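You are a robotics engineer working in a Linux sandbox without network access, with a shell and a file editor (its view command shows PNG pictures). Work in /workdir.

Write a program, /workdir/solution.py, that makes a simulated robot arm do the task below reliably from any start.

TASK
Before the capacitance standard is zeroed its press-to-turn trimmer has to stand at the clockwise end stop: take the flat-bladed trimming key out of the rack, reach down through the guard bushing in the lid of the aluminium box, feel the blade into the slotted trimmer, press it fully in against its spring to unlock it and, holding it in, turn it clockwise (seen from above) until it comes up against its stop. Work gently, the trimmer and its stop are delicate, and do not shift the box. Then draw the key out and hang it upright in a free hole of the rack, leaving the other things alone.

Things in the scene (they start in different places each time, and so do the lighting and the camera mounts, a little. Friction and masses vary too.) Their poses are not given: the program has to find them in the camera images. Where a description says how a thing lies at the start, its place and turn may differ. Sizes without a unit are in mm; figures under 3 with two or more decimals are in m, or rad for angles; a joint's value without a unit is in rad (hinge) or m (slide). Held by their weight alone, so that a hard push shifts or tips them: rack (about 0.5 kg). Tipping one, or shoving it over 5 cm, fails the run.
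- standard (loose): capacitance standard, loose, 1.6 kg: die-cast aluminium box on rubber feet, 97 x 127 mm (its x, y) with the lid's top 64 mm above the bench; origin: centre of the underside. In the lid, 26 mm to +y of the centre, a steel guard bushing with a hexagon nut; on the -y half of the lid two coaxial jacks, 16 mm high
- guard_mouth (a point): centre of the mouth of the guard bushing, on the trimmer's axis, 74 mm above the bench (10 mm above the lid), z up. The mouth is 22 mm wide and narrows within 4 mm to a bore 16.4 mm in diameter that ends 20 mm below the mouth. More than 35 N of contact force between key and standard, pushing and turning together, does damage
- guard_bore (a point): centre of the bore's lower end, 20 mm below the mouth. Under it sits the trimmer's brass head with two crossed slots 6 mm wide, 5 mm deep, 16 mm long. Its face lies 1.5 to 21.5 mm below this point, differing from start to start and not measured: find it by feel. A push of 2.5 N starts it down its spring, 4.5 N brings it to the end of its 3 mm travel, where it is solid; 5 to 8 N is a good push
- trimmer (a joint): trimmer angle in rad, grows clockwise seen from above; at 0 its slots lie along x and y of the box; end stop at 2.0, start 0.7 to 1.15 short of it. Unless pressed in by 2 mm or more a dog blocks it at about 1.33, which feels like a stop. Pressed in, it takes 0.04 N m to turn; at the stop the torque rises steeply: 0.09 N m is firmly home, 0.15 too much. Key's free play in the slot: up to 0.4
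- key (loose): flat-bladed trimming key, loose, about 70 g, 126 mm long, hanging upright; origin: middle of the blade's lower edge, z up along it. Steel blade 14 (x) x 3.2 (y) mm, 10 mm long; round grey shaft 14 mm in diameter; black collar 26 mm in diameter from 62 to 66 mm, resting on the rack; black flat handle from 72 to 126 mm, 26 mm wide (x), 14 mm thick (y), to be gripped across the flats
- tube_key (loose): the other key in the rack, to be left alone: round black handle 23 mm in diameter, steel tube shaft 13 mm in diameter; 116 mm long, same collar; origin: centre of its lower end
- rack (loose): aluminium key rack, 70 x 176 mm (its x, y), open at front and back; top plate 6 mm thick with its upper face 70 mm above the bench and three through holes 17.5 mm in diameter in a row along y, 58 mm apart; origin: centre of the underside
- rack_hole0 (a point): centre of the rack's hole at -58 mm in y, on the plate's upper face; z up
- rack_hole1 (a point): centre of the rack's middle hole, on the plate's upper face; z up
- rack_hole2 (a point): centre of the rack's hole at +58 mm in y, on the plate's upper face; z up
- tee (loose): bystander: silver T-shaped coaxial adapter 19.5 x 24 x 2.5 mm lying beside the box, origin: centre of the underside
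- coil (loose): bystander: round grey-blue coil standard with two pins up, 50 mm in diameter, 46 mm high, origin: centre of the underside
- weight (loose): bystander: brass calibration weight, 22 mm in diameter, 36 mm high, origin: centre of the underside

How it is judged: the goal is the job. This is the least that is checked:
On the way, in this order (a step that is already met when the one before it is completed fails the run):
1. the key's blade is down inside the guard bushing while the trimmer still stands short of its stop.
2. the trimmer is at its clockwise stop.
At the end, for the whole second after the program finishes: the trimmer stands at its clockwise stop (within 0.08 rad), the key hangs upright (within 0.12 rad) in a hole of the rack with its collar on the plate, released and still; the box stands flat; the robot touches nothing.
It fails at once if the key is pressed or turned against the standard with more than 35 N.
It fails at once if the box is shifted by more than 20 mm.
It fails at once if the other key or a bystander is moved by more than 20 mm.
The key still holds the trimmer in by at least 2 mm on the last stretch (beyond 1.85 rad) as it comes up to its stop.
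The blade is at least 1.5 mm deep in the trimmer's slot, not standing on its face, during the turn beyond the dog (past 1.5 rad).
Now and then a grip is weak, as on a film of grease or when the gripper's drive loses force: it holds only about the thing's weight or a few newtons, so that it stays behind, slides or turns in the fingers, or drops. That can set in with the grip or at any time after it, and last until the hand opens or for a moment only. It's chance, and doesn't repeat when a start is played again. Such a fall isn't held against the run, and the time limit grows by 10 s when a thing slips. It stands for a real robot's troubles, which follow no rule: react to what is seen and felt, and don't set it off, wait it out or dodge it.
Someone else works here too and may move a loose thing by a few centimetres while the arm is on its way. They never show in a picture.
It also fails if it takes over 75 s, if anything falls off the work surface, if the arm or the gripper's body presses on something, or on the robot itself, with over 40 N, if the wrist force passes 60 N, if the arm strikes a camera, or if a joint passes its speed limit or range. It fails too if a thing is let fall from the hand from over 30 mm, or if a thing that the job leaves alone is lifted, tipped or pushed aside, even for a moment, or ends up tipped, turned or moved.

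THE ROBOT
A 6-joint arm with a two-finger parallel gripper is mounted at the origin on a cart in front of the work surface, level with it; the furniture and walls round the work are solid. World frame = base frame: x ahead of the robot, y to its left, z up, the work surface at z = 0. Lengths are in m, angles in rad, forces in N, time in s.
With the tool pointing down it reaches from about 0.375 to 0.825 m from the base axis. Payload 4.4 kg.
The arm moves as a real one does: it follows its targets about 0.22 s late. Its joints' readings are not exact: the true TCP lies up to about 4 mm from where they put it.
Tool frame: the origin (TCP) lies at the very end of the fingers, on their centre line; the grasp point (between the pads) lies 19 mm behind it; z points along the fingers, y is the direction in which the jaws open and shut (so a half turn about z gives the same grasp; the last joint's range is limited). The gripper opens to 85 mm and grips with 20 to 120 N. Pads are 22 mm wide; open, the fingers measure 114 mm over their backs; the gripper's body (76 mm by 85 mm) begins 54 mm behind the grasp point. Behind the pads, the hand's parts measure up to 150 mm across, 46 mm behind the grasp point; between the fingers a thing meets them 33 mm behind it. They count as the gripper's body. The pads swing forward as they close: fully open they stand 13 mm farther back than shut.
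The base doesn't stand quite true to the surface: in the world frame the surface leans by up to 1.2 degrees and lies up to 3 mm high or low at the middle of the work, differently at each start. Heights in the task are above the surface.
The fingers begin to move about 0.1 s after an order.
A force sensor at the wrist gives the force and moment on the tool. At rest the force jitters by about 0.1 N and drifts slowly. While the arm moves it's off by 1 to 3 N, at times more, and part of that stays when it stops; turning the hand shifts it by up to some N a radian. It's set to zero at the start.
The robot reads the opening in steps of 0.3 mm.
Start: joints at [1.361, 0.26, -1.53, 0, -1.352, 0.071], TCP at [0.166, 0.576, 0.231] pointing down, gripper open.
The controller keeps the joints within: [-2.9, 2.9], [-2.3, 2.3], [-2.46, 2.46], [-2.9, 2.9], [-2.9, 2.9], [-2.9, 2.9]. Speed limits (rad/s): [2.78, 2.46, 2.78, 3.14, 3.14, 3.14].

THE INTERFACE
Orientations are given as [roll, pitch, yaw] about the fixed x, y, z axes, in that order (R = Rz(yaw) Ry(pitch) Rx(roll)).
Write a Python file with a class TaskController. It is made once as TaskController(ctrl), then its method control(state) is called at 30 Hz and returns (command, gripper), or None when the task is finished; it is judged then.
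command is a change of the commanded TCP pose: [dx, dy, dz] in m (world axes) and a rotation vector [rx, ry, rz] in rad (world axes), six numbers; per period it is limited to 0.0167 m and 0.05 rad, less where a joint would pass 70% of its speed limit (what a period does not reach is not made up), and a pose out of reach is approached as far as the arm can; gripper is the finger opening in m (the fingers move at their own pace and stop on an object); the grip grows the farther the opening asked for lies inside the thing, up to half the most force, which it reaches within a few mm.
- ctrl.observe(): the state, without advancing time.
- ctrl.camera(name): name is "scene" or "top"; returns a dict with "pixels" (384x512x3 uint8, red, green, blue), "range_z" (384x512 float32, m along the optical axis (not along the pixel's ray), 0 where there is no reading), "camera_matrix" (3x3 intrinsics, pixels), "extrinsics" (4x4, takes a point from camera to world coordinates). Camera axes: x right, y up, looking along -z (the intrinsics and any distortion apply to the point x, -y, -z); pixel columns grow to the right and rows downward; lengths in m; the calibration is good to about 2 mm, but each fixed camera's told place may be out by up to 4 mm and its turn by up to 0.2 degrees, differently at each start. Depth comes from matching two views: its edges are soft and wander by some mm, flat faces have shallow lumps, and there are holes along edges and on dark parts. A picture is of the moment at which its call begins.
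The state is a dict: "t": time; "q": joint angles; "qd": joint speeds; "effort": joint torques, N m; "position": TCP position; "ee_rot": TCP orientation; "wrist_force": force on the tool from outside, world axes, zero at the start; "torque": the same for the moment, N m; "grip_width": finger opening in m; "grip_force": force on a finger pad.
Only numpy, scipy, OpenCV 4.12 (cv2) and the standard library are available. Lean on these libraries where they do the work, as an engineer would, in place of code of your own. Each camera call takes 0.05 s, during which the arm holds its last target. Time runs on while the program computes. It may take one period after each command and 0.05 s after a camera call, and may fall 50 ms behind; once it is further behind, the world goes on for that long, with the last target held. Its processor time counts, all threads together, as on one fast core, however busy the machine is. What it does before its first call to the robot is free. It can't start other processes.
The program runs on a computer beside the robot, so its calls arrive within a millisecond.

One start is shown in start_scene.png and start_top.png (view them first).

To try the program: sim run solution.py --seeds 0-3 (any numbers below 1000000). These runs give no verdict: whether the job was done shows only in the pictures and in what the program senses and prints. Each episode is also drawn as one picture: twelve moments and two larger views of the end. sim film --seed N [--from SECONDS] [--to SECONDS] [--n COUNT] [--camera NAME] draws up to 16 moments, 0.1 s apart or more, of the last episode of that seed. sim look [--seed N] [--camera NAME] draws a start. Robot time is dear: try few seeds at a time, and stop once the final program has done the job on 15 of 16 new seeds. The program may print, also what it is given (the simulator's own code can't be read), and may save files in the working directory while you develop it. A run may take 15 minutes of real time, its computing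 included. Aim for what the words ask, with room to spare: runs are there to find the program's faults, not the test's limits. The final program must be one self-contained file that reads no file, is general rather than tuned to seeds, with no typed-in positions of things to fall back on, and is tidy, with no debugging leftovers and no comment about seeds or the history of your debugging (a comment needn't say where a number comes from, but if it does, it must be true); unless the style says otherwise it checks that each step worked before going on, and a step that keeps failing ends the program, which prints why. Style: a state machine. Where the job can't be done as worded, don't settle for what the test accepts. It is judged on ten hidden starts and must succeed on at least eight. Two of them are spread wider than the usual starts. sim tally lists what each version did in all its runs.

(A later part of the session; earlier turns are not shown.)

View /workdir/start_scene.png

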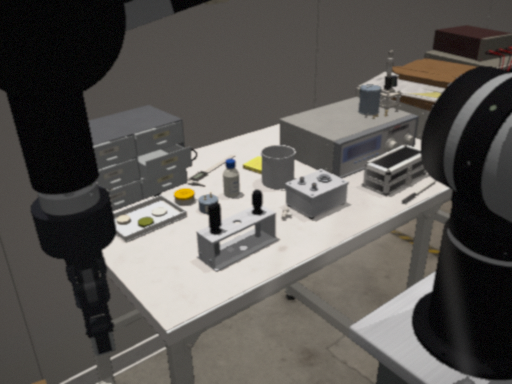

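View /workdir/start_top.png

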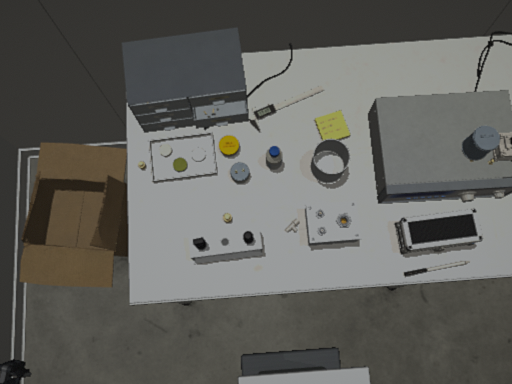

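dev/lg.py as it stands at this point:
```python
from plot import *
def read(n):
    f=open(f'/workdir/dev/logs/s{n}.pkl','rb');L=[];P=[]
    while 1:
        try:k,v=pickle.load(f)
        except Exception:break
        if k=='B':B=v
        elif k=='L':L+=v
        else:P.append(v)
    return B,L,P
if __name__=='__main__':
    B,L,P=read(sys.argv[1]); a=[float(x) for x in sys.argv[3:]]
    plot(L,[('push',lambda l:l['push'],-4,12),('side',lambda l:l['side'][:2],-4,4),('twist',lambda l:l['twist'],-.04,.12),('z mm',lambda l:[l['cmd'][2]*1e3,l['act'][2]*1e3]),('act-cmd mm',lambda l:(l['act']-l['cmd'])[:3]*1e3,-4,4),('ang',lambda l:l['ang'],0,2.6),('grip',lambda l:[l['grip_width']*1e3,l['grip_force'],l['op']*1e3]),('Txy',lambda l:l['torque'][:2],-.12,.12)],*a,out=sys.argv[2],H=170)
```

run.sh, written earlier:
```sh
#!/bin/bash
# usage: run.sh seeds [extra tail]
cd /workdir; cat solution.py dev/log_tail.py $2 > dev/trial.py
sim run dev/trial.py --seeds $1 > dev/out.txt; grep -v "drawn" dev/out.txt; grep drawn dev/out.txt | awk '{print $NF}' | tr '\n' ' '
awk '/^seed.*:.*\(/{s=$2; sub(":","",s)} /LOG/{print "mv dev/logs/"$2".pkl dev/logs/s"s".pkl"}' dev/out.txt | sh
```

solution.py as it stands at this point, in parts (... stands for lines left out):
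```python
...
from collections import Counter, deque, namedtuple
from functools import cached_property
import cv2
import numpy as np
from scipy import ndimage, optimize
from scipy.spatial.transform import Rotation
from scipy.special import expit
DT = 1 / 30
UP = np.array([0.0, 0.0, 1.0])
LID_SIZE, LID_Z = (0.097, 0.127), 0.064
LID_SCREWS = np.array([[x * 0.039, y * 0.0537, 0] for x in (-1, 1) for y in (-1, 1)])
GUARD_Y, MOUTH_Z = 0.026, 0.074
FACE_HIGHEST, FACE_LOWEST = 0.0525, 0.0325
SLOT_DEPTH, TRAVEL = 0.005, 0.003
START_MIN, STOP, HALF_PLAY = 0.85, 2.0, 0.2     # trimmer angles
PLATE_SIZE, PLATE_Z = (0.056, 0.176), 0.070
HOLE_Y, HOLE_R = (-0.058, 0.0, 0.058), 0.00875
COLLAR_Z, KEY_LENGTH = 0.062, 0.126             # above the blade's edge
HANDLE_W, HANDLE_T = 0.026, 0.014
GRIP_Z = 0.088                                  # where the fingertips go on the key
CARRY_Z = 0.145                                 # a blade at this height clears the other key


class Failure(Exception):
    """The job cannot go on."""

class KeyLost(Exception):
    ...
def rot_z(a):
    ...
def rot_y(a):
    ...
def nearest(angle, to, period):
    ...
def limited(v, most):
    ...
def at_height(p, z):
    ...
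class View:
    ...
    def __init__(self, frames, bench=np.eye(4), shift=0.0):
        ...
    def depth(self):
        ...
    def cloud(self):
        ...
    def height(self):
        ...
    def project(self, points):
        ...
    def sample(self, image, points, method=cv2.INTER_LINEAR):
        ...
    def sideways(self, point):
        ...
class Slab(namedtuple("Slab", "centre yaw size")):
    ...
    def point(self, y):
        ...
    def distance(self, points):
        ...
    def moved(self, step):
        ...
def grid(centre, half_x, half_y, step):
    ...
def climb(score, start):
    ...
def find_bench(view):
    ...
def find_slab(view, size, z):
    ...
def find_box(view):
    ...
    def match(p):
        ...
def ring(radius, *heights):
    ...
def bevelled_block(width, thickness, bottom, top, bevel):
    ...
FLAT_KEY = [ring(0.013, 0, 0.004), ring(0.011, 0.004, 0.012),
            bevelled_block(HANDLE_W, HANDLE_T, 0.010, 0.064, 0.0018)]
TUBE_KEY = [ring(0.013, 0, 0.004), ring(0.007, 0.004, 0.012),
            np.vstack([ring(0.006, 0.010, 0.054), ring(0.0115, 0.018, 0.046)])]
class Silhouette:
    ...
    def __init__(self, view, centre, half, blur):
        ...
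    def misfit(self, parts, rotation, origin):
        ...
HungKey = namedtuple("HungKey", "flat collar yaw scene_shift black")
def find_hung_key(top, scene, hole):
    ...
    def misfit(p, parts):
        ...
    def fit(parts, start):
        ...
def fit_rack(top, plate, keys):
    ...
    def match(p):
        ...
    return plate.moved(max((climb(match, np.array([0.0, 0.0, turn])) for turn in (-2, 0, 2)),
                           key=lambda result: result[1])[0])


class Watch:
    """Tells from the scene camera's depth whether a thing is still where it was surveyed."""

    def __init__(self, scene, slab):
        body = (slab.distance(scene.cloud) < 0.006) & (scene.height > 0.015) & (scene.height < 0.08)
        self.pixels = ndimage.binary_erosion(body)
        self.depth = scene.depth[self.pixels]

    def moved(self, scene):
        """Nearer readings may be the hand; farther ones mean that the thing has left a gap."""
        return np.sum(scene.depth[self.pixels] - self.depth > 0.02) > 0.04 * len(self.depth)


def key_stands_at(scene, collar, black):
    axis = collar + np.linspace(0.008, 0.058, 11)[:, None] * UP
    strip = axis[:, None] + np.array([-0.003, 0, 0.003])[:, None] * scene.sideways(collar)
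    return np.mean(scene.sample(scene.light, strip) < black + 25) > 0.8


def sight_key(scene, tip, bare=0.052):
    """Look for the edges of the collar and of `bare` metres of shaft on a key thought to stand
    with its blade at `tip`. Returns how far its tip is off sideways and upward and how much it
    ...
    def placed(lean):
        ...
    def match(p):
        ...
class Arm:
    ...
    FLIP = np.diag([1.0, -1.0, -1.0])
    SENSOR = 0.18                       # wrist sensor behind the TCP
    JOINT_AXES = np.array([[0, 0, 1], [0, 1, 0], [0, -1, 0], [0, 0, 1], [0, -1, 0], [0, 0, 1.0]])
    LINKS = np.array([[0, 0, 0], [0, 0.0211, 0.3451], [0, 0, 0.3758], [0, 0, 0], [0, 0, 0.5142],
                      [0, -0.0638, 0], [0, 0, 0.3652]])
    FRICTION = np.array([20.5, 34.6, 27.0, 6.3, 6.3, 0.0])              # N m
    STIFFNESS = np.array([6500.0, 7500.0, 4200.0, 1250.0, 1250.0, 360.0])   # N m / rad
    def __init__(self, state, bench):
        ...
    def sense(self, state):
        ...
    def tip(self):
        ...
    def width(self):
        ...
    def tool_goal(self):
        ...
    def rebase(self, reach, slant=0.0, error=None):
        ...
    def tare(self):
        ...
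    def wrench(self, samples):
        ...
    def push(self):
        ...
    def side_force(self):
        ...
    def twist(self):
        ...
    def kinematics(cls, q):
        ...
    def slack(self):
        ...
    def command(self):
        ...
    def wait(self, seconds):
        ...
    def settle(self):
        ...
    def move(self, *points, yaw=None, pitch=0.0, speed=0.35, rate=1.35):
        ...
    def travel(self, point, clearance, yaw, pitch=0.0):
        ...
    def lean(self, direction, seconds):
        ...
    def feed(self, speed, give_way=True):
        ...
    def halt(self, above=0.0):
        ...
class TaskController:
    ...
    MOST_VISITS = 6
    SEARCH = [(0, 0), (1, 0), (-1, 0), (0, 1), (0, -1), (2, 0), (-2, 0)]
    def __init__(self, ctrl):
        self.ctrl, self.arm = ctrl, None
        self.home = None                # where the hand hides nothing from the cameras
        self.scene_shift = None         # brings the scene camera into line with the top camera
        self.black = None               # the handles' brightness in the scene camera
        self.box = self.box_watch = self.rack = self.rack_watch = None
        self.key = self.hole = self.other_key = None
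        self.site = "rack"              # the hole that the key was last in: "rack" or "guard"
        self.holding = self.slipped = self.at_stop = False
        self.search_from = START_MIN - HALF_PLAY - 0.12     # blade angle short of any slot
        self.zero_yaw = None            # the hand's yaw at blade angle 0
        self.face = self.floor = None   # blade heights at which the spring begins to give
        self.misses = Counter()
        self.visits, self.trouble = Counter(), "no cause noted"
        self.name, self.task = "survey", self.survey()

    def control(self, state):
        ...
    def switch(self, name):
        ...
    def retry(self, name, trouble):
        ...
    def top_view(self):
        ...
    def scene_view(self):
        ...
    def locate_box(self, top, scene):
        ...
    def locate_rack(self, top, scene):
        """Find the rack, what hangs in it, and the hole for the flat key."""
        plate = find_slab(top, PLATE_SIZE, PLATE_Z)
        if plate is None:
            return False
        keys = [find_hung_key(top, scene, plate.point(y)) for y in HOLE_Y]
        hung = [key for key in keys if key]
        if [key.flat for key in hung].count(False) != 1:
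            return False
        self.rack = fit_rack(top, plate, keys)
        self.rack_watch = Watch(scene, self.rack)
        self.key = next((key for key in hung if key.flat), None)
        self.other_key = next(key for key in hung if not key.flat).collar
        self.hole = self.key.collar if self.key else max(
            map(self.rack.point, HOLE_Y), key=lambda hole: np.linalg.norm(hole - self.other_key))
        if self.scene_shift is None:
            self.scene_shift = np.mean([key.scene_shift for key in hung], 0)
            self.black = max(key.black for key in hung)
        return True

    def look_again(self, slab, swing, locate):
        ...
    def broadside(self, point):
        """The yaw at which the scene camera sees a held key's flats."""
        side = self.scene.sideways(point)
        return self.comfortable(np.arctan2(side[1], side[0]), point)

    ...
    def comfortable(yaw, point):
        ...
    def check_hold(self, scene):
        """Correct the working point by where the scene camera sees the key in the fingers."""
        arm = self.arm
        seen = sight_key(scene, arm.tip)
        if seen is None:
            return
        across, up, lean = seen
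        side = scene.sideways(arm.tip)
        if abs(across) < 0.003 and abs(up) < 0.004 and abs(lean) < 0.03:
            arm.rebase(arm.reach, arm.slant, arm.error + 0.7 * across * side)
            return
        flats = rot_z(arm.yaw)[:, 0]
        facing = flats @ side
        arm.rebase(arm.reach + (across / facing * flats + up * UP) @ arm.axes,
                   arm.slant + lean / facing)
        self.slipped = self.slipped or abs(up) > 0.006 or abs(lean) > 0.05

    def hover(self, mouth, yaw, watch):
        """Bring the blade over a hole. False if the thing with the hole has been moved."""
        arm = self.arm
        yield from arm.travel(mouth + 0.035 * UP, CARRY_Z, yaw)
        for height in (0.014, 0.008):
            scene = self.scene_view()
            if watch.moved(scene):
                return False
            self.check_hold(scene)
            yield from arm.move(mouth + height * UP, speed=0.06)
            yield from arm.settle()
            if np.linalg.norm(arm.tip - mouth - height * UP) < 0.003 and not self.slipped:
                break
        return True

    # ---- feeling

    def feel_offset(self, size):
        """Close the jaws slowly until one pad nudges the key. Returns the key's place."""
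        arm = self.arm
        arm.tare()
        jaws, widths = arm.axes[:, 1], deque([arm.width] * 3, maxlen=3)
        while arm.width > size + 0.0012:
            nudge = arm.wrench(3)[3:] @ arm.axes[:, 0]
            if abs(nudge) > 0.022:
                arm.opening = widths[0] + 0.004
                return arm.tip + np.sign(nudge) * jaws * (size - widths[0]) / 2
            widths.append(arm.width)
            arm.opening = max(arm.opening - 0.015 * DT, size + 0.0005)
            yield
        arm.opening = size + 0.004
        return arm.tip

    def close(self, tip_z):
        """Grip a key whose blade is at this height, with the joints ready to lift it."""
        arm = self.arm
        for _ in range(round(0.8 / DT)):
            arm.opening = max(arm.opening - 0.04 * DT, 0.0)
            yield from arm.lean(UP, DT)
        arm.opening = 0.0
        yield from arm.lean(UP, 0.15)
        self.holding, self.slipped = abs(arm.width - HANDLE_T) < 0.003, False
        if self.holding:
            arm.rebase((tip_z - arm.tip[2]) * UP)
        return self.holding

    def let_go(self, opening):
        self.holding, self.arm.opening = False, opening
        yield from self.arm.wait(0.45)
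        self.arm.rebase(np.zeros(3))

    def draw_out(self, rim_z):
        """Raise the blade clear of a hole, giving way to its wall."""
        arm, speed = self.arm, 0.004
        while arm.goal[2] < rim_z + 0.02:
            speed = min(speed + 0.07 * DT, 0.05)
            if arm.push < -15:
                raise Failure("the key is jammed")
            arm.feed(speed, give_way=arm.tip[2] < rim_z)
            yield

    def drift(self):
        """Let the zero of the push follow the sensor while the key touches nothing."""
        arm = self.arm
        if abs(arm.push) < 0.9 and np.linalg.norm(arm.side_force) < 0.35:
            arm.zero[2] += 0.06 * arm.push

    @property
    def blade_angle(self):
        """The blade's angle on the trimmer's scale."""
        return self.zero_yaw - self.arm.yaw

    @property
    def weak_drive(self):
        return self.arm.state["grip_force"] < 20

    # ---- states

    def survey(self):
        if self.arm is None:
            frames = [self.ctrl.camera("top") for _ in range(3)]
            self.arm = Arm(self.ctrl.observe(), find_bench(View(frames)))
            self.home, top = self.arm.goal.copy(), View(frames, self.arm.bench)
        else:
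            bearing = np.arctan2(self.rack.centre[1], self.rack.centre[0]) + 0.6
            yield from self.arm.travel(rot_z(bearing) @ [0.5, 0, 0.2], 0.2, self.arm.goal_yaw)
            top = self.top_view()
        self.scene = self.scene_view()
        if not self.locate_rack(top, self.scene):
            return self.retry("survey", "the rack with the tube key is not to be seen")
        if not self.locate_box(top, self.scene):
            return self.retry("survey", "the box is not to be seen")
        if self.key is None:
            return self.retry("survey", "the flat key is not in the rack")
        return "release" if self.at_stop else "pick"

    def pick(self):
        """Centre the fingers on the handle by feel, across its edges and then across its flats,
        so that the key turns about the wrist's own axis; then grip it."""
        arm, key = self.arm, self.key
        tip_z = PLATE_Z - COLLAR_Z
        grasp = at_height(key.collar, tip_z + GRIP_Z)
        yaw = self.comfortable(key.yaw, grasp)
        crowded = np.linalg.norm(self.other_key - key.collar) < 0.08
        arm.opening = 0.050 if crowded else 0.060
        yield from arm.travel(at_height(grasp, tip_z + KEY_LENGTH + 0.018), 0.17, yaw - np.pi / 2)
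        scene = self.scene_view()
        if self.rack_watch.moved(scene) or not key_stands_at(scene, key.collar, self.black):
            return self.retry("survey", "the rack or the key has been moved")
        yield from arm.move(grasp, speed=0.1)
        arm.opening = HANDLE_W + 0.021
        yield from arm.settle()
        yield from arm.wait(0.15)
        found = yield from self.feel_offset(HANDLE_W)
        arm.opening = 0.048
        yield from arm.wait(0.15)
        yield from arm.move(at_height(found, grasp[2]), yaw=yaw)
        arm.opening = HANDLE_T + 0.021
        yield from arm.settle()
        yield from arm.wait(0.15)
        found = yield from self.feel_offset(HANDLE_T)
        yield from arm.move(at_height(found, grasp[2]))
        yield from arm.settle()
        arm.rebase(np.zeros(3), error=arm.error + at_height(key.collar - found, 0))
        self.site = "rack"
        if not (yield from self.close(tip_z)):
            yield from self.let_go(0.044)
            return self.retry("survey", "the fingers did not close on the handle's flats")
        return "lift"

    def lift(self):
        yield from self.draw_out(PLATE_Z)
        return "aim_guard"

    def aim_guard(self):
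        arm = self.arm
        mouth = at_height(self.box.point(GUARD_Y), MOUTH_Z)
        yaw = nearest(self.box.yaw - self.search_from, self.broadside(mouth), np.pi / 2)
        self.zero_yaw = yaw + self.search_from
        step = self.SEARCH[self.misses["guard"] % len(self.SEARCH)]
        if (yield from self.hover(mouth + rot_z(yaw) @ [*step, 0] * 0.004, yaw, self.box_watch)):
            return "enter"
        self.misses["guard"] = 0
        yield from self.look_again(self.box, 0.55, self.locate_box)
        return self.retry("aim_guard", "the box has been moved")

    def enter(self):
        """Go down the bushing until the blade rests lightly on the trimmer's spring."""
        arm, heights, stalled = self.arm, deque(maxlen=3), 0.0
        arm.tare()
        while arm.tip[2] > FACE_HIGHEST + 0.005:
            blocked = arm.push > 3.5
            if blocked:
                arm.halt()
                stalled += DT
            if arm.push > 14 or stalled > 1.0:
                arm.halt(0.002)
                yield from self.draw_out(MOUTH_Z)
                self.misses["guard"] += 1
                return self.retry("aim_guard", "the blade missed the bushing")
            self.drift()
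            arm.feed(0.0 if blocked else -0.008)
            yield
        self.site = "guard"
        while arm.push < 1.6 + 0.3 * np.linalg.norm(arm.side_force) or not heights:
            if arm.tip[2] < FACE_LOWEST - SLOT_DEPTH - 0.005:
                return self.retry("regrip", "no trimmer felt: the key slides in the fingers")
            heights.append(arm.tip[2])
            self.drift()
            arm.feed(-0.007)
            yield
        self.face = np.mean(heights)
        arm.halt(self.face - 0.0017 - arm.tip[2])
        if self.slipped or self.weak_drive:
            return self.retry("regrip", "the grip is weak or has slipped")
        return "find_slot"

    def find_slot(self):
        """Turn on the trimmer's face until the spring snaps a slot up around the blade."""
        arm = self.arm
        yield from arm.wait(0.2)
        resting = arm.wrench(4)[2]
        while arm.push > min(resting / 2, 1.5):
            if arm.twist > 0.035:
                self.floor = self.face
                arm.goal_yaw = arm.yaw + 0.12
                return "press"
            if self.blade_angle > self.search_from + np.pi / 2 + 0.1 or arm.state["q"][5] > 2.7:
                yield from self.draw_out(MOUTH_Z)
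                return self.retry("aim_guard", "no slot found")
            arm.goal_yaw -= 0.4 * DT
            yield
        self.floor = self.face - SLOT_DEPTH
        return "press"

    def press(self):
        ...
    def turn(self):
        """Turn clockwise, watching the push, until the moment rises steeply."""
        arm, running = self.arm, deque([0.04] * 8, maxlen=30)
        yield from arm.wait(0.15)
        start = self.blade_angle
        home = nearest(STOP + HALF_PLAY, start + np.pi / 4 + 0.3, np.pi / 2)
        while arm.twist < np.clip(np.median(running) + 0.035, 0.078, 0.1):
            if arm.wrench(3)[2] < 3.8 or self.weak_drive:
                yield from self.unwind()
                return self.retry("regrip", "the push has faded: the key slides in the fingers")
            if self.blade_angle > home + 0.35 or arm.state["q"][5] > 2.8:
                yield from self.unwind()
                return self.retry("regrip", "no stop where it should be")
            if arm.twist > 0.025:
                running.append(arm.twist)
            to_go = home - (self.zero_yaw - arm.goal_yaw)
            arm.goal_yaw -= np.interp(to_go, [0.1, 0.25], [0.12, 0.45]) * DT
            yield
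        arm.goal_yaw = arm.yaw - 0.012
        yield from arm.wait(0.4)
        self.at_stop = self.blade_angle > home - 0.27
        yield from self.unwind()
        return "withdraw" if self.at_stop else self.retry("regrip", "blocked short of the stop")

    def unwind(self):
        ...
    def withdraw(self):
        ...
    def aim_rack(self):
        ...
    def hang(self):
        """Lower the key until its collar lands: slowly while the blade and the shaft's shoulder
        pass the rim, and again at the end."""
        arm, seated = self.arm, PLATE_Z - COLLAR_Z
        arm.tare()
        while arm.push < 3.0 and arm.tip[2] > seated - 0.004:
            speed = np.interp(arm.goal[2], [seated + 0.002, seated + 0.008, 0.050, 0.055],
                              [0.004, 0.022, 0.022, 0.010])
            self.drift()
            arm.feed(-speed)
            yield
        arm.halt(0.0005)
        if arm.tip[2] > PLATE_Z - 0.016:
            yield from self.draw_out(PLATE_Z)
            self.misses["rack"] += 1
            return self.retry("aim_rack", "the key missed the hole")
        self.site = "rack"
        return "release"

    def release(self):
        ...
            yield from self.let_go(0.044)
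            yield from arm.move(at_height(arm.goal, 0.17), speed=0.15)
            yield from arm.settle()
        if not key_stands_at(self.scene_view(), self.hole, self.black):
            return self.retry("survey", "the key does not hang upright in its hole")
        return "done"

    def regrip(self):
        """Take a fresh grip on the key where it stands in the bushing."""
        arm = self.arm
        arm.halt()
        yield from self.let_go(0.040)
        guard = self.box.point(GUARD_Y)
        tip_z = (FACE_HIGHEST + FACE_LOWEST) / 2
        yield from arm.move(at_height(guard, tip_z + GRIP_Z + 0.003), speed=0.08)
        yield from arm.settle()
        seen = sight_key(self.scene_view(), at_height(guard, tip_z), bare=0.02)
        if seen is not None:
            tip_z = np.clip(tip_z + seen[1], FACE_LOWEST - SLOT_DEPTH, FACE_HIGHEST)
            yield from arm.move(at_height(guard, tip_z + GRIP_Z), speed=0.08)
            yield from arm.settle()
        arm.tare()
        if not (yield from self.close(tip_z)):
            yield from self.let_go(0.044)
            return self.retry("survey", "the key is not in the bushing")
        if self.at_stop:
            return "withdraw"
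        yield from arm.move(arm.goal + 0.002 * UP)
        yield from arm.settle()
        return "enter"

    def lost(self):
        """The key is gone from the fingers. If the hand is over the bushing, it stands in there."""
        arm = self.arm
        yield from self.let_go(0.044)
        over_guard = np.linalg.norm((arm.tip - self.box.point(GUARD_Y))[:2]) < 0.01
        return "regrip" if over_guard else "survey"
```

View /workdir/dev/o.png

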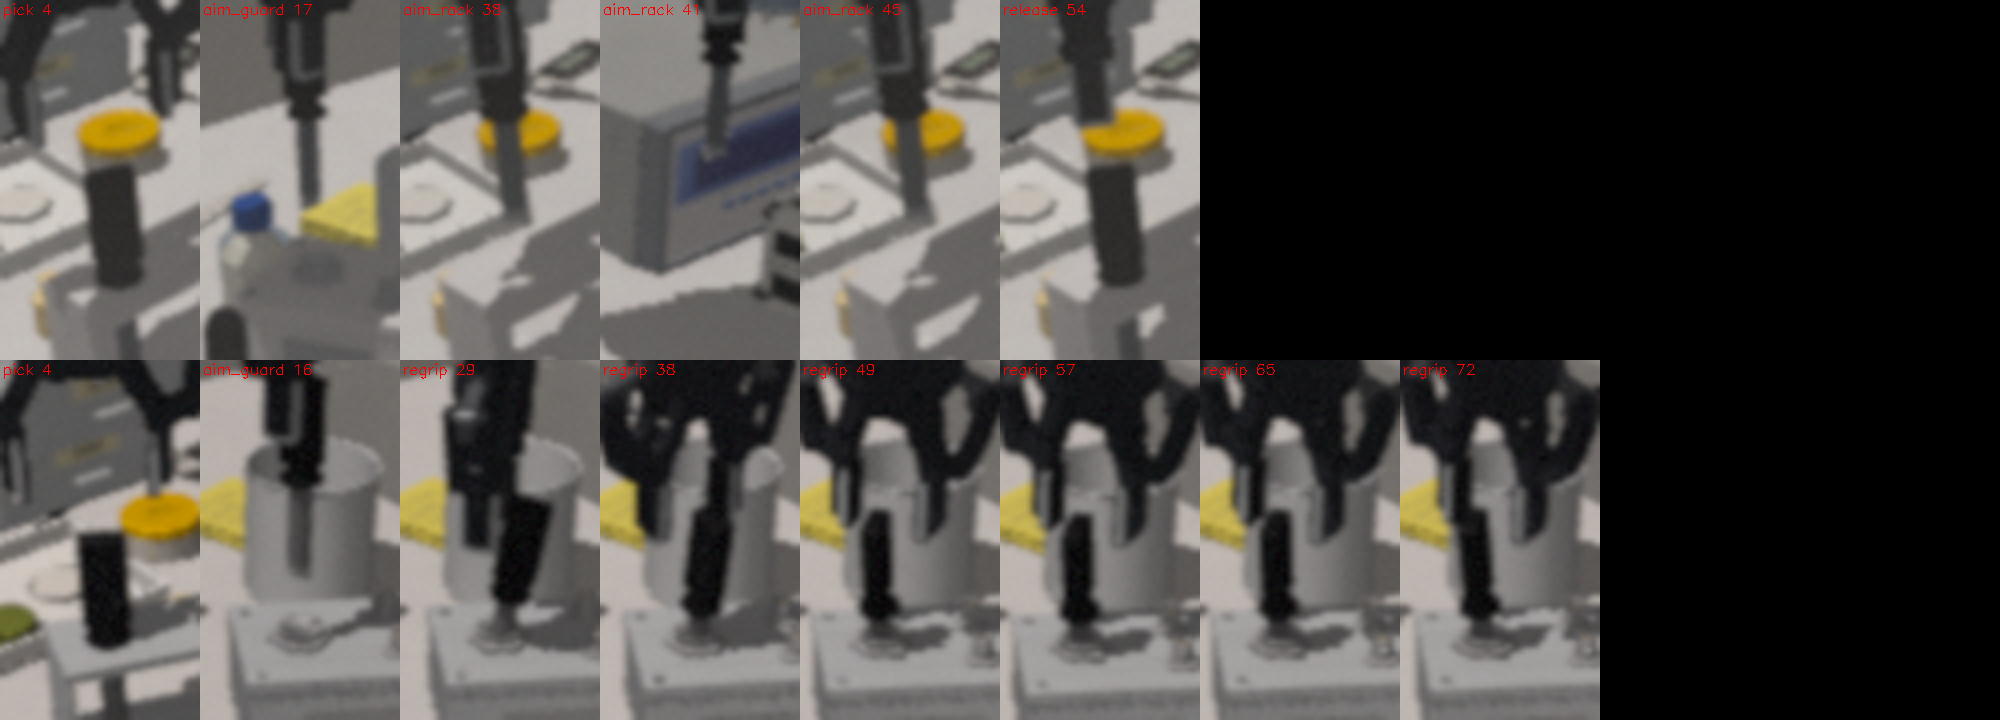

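```bash
cd /workdir; python3 - <<'E'
s=open('solution.py').read()
def rep(a,b):
    global s
    assert s.count(a)==1,(s.count(a),a); s=s.replace(a,b)
def between(a,b,new):
    global s
    i=s.index(a); j=s.index(b,i) if b else len(s); s=s[:i]+new+s[j:]
rep('''GRIP_Z = 0.088 ''','''SEATED_Z = PLATE_Z - COLLAR_Z                   # blade of a key that hangs in the rack
KEY_WEIGHT = 0.69
GRIP_Z = 0.088 ''')
rep('''    def __init__(self, scene, slab):
        body = (slab.distance(scene.cloud) < 0.006) & (scene.height > 0.015) & (scene.height < 0.08)
''','''    def __init__(self, scene, slab, hole=None):
        body = (slab.distance(scene.cloud) < 0.006) & (scene.height > 0.015) & (scene.height < 0.08)
        if hole is not None:            # the key comes and goes
            body &= abs((scene.cloud - hole) @ scene.sideways(hole)) > 0.02
''')
rep('''def key_stands_at(scene, collar, black):
    axis = collar + np.linspace(0.008, 0.058, 11)[:, None] * UP
    strip = axis[:, None] + np.array([-0.003, 0, 0.003])[:, None] * scene.sideways(collar)
''','''def key_stands_at(scene, collar, black, lean=0.0):
    """Is there a black handle above this point?"""
    side = scene.sideways(collar)
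    axis = collar + np.linspace(0.008, 0.058, 11)[:, None] * (UP + lean * side)
    strip = axis[:, None] + np.array([-0.003, 0, 0.003])[:, None] * side
''')
rep('''        self.rack_watch = Watch(scene, self.rack)
''','')
rep('''        if self.scene_shift is None:
            self.scene_shift = np.mean''','''        self.rack_watch = Watch(scene, self.rack, self.hole)
        if self.scene_shift is None:
            self.scene_shift = np.mean''')
rep('''        side = self.scene.sideways(point)
        return self.comfortable(np.arctan2(side[1], side[0]), point)
''','''        ray = point - self.scene_eye
        return self.comfortable(np.arctan2(ray[0], -ray[1]), point)
''')
rep('''        self.black = None  ''','''        self.scene_eye = None
        self.black = None  ''')
between('    def hover(','    def draw_out(','''    def hover(self, mouth, yaw, watch):
        """Bring the blade over a hole. False if the thing with the hole has been moved."""
        arm = self.arm
        yield from arm.travel(mouth + 0.035 * UP, CARRY_Z, yaw)
        for _ in range(2):
            scene = self.scene_view()
            if watch.moved(scene):
                return False
            shifted = self.check_hold(scene)
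            yield from arm.move(mouth + (0.025 if shifted else 0.009) * UP, speed=0.08)
            yield from arm.settle()
            if not shifted:
                break
        arm.tare()
        return True

    def key_in_guard(self, scene):
        """The height of the blade of a key that stands in the bushing, or None."""
        tip = at_height(self.box.point(GUARD_Y), (FACE_HIGHEST + FACE_LOWEST) / 2)
        seen = sight_key(scene, tip, bare=0.02)
        if seen is None:
            return None
        across, up, lean = seen
        collar = tip + (across + COLLAR_Z * lean) * scene.sideways(tip) + (COLLAR_Z + up) * UP
        if not key_stands_at(scene, collar, self.black, lean):
            return None
        return np.clip(tip[2] + up, FACE_LOWEST - SLOT_DEPTH, FACE_HIGHEST)

    # ---- feeling

    def feel_offset(self, size):
        """Close the jaws until one pad nudges the key; the wrist's moment tells which. Returns
        where the key stood and how far the nudge has shifted it."""
        arm = self.arm
        while arm.state["grip_force"] < 0.02 and arm.width > size + 0.001:
            speed = 0.045 if arm.opening > size + 0.017 else 0.015
            arm.opening = max(arm.opening - speed * DT, size + 0.0004)
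            yield
        middle, gap, before = arm.tip, arm.width, np.mean(list(arm.wrenches)[:-1], 0)
        arm.opening = gap + 0.004
        yield from arm.wait(3 * DT)
        moment = (arm.wrench(4) + arm.zero - before)[3:] @ arm.axes[:, 0]
        towards, offset = np.sign(moment) * arm.axes[:, 1], max(gap - size, 0) / 2
        return middle + offset * towards, -min((gap - arm.width) / 2 + 0.0003, offset, 0.0017) * towards

    def close(self, tip_z):
        """Grip a key whose blade is at this height, with the joints ready to lift it."""
        arm = self.arm
        arm.tare()
        arm.zero[2] -= KEY_WEIGHT
        while arm.opening > 0:
            arm.opening = max(arm.opening - (0.1 if arm.opening > 0.026 else 0.04) * DT, 0.0)
            yield from arm.lean(UP, DT)
        yield from arm.lean(UP, 0.15)
        self.holding, self.slipped = abs(arm.width - HANDLE_T) < 0.003, False
        if self.holding:
            arm.rebase((tip_z - arm.tip[2]) * UP)
        else:
            yield from self.let_go(0.044)
        return self.holding

    def let_go(self, opening):
        self.holding, self.arm.opening = False, opening
        yield from self.arm.wait(0.4)
        self.arm.rebase(np.zeros(3))

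''')
rep('''        """Correct the working point by where the scene camera sees the key in the fingers."""''','''        """Correct the working point by where the scene camera sees the key in the fingers.
        True if the key has shifted in them."""''')
rep('''        if seen is None:
            return
        across, up, lean = seen
        side = scene.sideways(arm.tip)
        if abs(across) < 0.003 and abs(up) < 0.004 and abs(lean) < 0.03:
            arm.rebase(arm.reach, arm.slant, arm.error + 0.7 * across * side)
            return
''','''        if seen is None:
            return False
        across, up, lean = seen
        side = scene.sideways(arm.tip)
        if abs(across) < 0.0035 and abs(up) < 0.0045 and abs(lean) < 0.03:
            arm.rebase(arm.reach, arm.slant, arm.error + 0.7 * across * side)
            return False
''')
rep('''abs(lean) > 0.05

''','''abs(lean) > 0.05
        return True

''')
rep('''    def draw_out(self, rim_z):
        """Raise the blade clear of a hole, giving way to its wall."""
        arm, speed = self.arm, 0.004
        while arm.goal[2] < rim_z + 0.02:
''','''    def draw_out(self, rim_z, unless=lambda: False):
        """Raise the blade clear of a hole, giving way to its wall."""
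        arm, speed = self.arm, 0.004
        while arm.goal[2] < rim_z + 0.02 and not unless():
''')
rep('["grip_force"] < 20','["grip_force"] < 40')
between('    def survey(','    def aim_guard(','''    def survey(self):
        if self.arm is None:
            frames = [self.ctrl.camera("top") for _ in range(3)]
            self.arm = Arm(self.ctrl.observe(), find_bench(View(frames)))
            self.home, top = self.arm.goal.copy(), View(frames, self.arm.bench)
        else:
            yield from self.arm.travel(self.home, 0.2, self.comfortable(self.arm.yaw, self.home))
            top = self.top_view()
        scene = self.scene_view()
        self.scene_eye = scene.eye
        if not self.locate_rack(top, scene):
            return self.retry("survey", "the rack with the tube key is not to be seen")
        if not self.locate_box(top, scene):
            return self.retry("survey", "the box is not to be seen")
        if self.key:
            return "release" if self.at_stop else "pick"
        if self.key_in_guard(scene) is not None:
            self.site = "guard"
            return "regain"
        return self.retry("survey", "the flat key is not to be seen")

    def pick(self):
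        """Centre the fingers on the handle by feel, across its edges and then across its flats,
        so that the key turns about the wrist's own axis; then grip it."""
        arm, key = self.arm, self.key
        grasp = at_height(key.collar, SEATED_Z + GRIP_Z)
        yaw = self.comfortable(key.yaw, grasp)
        crowded = np.linalg.norm(self.other_key - key.collar) < 0.08
        arm.opening = 0.050 if crowded else 0.060
        yield from arm.travel(at_height(grasp, SEATED_Z + KEY_LENGTH + 0.018), 0.17, yaw - np.pi / 2)
        scene = self.scene_view()
        if self.rack_watch.moved(scene) or not key_stands_at(scene, key.collar, self.black):
            return self.retry("survey", "the rack or the key has been moved")
        yield from arm.move(grasp, speed=0.1)
        yield from arm.settle()
        stood, nudged = yield from self.feel_offset(HANDLE_W)
        arm.opening = 0.052
        yield from arm.wait(0.1)
        yield from arm.move(at_height(stood + nudged, grasp[2]), yaw=yaw)
        arm.opening = 0.044
        yield from arm.settle()
        stood, _ = yield from self.feel_offset(HANDLE_T)
        stood += arm.axes[:, 0] * ((arm.goal - stood) @ arm.axes[:, 0])
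        yield from arm.move(at_height(stood, grasp[2]))
        yield from arm.settle()
        arm.rebase(np.zeros(3), error=arm.error + at_height(key.collar + nudged - stood, 0))
        self.site = "rack"
        if not (yield from self.close(SEATED_Z)):
            return self.retry("survey", "the fingers did not close on the handle's flats")
        return "lift"

    def lift(self):
        arm = self.arm
        yield from self.draw_out(PLATE_Z, unless=lambda: self.weak_drive and arm.tip[2] < 0.04)
        if arm.goal[2] < PLATE_Z:
            arm.halt()
            return self.retry("hang", "the grip is weak")
        return "aim_guard"

''')
rep('''        arm, heights, stalled = self.arm, deque(maxlen=3), 0.0
        arm.tare()
''','''        arm, heights, stalled = self.arm, deque(maxlen=3), 0.0
''')
rep('''            blocked = arm.push > 3.5
''','''            blocked = arm.push > min(1.7 + np.linalg.norm(arm.side_force), 4.0)
''')
rep('stalled > 1.0','stalled > 0.7')
rep('''        arm.halt(self.face - 0.0017 - arm.tip[2])
        if self.slipped''','''        arm.halt(self.face - 0.0017 - arm.tip[2])
        yield from arm.wait(0.25)
        if arm.push < 1.2:
            return "enter"
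        if self.slipped''')
rep('''        yield from arm.wait(0.2)
        resting''','''        resting''')
rep('''np.median(running) + 0.035, 0.078, 0.1)''','''np.median(running) + 0.032, 0.078, 0.1)''')
rep('''        arm.goal_yaw = arm.yaw - 0.012
        yield from arm.wait(0.4)''','''        arm.goal_yaw = arm.yaw - 0.002
        yield from arm.wait(0.3)''')
rep('''        arm, seated = self.arm, PLATE_Z - COLLAR_Z
        arm.tare()
        while arm.push < 3.0 and arm.tip[2] > seated - 0.004:
            speed = np.interp(arm.goal[2], [seated + 0.002, seated + 0.008, 0.050, 0.055],
                              [0.004, 0.022, 0.022, 0.010])''','''        arm = self.arm
        while arm.push < 2.0 + 0.5 * np.linalg.norm(arm.side_force) and arm.tip[2] > SEATED_Z - 0.004:
            speed = np.interp(arm.goal[2], [SEATED_Z + 0.002, SEATED_Z + 0.008, 0.050, 0.055],
                              [0.004, 0.022, 0.022, 0.011])''')
rep('''        self.site = "rack"
        return "release"
''','''        self.site = "rack"
        return "release" if self.at_stop else "regrip"
''')
between('    def regrip(',None,'''    def regrip(self):
        """Open the hand a little on a key that rests in a hole, and take a fresh grip."""
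        arm = self.arm
        arm.halt()
        tip = at_height(self.hole, SEATED_Z)
        if self.site == "guard":
            tip = at_height(self.box.point(GUARD_Y), max(arm.tip[2], FACE_LOWEST - SLOT_DEPTH))
        yield from self.let_go(0.022)
        if self.site == "guard":
            tip[2] = self.key_in_guard(self.scene_view()) or tip[2]
        yield from arm.move(tip + GRIP_Z * UP, speed=0.06)
        yield from arm.settle()
        return (yield from self.resume(tip[2]))

    def lost(self):
        """The key is gone from the fingers. It may have stayed in the hole beneath them."""
        arm = self.arm
        yield from self.let_go(0.044)
        scene = self.scene_view()
        if key_stands_at(scene, self.hole, self.black) and arm.tip[2] > 0.13:
            self.site = "rack"
        elif self.key_in_guard(scene) is not None:
            self.site = "guard"
        else:
            return "survey"
        return "release" if self.at_stop and self.site == "rack" else "regain"

    def regain(self):
        """Come down on a key that stands in a hole. In the bushing it leans, so the jaws first
        push it upright across the handle's edges."""
        arm, yaw = self.arm, self.arm.goal_yaw
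        if self.site == "rack":
            tip = at_height(self.hole, SEATED_Z)
            yield from arm.travel(tip + GRIP_Z * UP, 0.16, yaw)
            return (yield from self.resume(SEATED_Z))
        tip = at_height(self.box.point(GUARD_Y), self.key_in_guard(self.scene_view()) or 0.04)
        across = yaw - np.copysign(np.pi / 2, yaw - np.arctan2(tip[1], tip[0]))
        arm.opening = 0.080
        yield from arm.travel(tip + (KEY_LENGTH + 0.015) * UP, 0.19, across)
        yield from arm.move(tip + GRIP_Z * UP, speed=0.1)
        yield from arm.settle()
        while arm.opening > HANDLE_W + 0.001 and arm.state["grip_force"] < 3:
            arm.opening -= 0.05 * DT
            yield
        yield from arm.wait(0.25)
        arm.opening = 0.062
        yield from arm.move(arm.goal, yaw=yaw)
        yield from arm.settle()
        return (yield from self.resume(tip[2]))

    def resume(self, tip_z):
        """Grip the key between the fingers and name the state that carries on from there."""
        arm = self.arm
        if not (yield from self.close(tip_z)):
            return self.retry("survey", "the fingers did not close on the handle's flats")
        if self.site == "rack":
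            return "lift"
        if self.at_stop:
            return "withdraw"
        for _ in range(round(0.5 / DT)):
            arm.feed(0.008)
            yield
        yield from arm.lean(-UP, 0.6)
        return "enter"
''')
open('solution.py','w').write(s)
E
cd dev; cat > sm.py <<'E'
from lg import *
for n in sys.argv[1:]:
    B,L,P=read(n); A=lambda ph,f:np.array([f(l) for l in L if l['ph']==ph] or [np.nan])
    seq=[];last=None
    for l in L:
        if l['ph']!=last: seq.append('%s@%.1f'%(l['ph'],l['t'])); last=l['ph']
    print(n,' '.join(seq))
    sd=lambda l:np.linalg.norm(l['side']); T=[l for l in L if l['ph']=='turn']
    if T:
        k=int(np.argmax([l['twist'] for l in T])); ps=[l['push'] for l in T[5:k]] or [0]
        print('    push %.1f..%.1f twist run %.3f peak %.3f at %.2f; depth past floor %.1f face %.1f; side lift %.1f enter %.1f turn %.1f wd %.1f hang %.1f; push enter %.1f hang %.1f; err'%(min(ps),max(ps),np.median([l['twist'] for l in T]),T[k]['twist'],T[k]['ang'],(T[k]['floor']-T[k]['act'][2])*1e3,T[k]['face']*1e3,*[A(p,sd).max() for p in('lift','enter','turn','withdraw','hang')],A('enter',lambda l:l['push']).max(),A('release',lambda l:l['push']).max()),(T[0]['err'][:2]*1e3).round(1),'bore-guard', 'min gf %.0f'%min(l['grip_force'] for l in L if l['ph'] in('lift','aim_guard','enter','press','turn','withdraw','aim_rack','hang')))
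E
./run.sh 0-3; python3 sm.py 0 1 2 3; python3 lg.py 1 o.png
```

View /workdir/dev/o.png

```text
seed 0: ran (45.98 s, 0.34 s of it while the program computed)
  peaks (forces smoothed over 0.04 s; joint_speed as a share of its limit): {'wrist_N': 14.37, 'joint_speed': 0.42}
  printed:
    LOG r30610
       sight 0.0 1.1 -0.002
       sight -0.0 1.7 0.001
    Done: the trimmer is at its stop and the key hangs in the rack.
seed 1: ran (45.59 s, 0.72 s of it while the program computed)
  peaks (forces smoothed over 0.04 s; joint_speed as a share of its limit): {'wrist_N': 14.79, 'joint_speed': 0.42}
  printed:
    LOG r71103
       sight -1.0 2.0 0.000
       sight 1.2 2.5 -0.014
    Done: the trimmer is at its stop and the key hangs in the rack.
seed 2: ran (51.05 s, 0.55 s of it while the program computed)
  peaks (forces smoothed over 0.04 s; joint_speed as a share of its limit): {'wrist_N': 13.02, 'joint_speed': 0.42}
  printed:
    LOG r53168
    11.6 s, lift: the grip is weak
       sight 0.2 1.0 -0.019
       sight 0.2 2.0 -0.008
    Done: the trimmer is at its stop and the key hangs in the rack.
seed 3: ran (48.83 s, 0.62 s of it while the program computed)
  peaks (forces smoothed over 0.04 s; joint_speed as a share of its limit): {'wrist_N': 12.49, 'joint_speed': 0.42}
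  printed:
    LOG r123521
       sight None
       sight 0.8 2.2 0.013
    Done: the trimmer is at its stop and the key hangs in the rack.
4 run
/workdir/pics/film_27_0.png /workdir/pics/film_27_1.png /workdir/pics/film_27_2.png /workdir/pics/film_27_3.png 0 pick@0.0 lift@11.2 aim_guard@13.2 enter@16.7 find_slot@22.2 press@23.3 turn@25.7 withdraw@31.8 aim_rack@33.9 hang@37.6 release@43.0 done@44.6
    push 9.6..14.3 twist run 0.034 peak 0.091 at 2.36; depth past floor 3.3 face 45.5; side lift 1.1 enter 0.4 turn 5.4 wd 1.6 hang 0.1; push enter 3.2 hang 15.3; err [1.4 1.9] bore-guard min gf 58
1 pick@0.0 lift@11.6 aim_guard@13.5 enter@16.7 find_slot@21.3 press@22.2 turn@24.5 withdraw@30.6 aim_rack@32.6 hang@37.0 release@42.6 done@44.2
    push 3.9..7.8 twist run 0.037 peak 0.089 at 2.36; depth past floor 3.0 face 51.6; side lift 0.1 enter 0.5 turn 4.6 wd 1.2 hang 0.1; push enter 3.0 hang 16.3; err [-3.7  7.8] bore-guard min gf 58
2 pick@0.0 lift@11.4 hang@11.6 regrip@12.2 lift@13.7 aim_guard@15.6 enter@19.1 find_slot@26.1 press@26.6 turn@28.9 withdraw@35.2 aim_rack@37.5 hang@42.7 release@48.1 done@49.7
    push 7.3..9.0 twist run 0.044 peak 0.099 at 2.35; depth past floor 3.2 face 35.2; side lift 0.1 enter 0.8 turn 3.8 wd 1.5 hang 0.1; push enter 3.1 hang 14.5; err [1.9 3.1] bore-guard min gf 6
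3 pick@0.0 lift@11.6 aim_guard@13.6 enter@18.3 find_slot@23.8 press@24.7 turn@26.9 withdraw@33.1 aim_rack@35.2 hang@40.4 release@45.9 done@47.5
    push 7.5..10.4 twist run 0.050 peak 0.106 at 2.35; depth past floor 3.3 face 45.7; side lift 1.0 enter 0.9 turn 7.8 wd 3.6 hang 0.1; push enter 2.9 hang 13.9; err [-1.9 -0.6] bore-guard min gf 58
```

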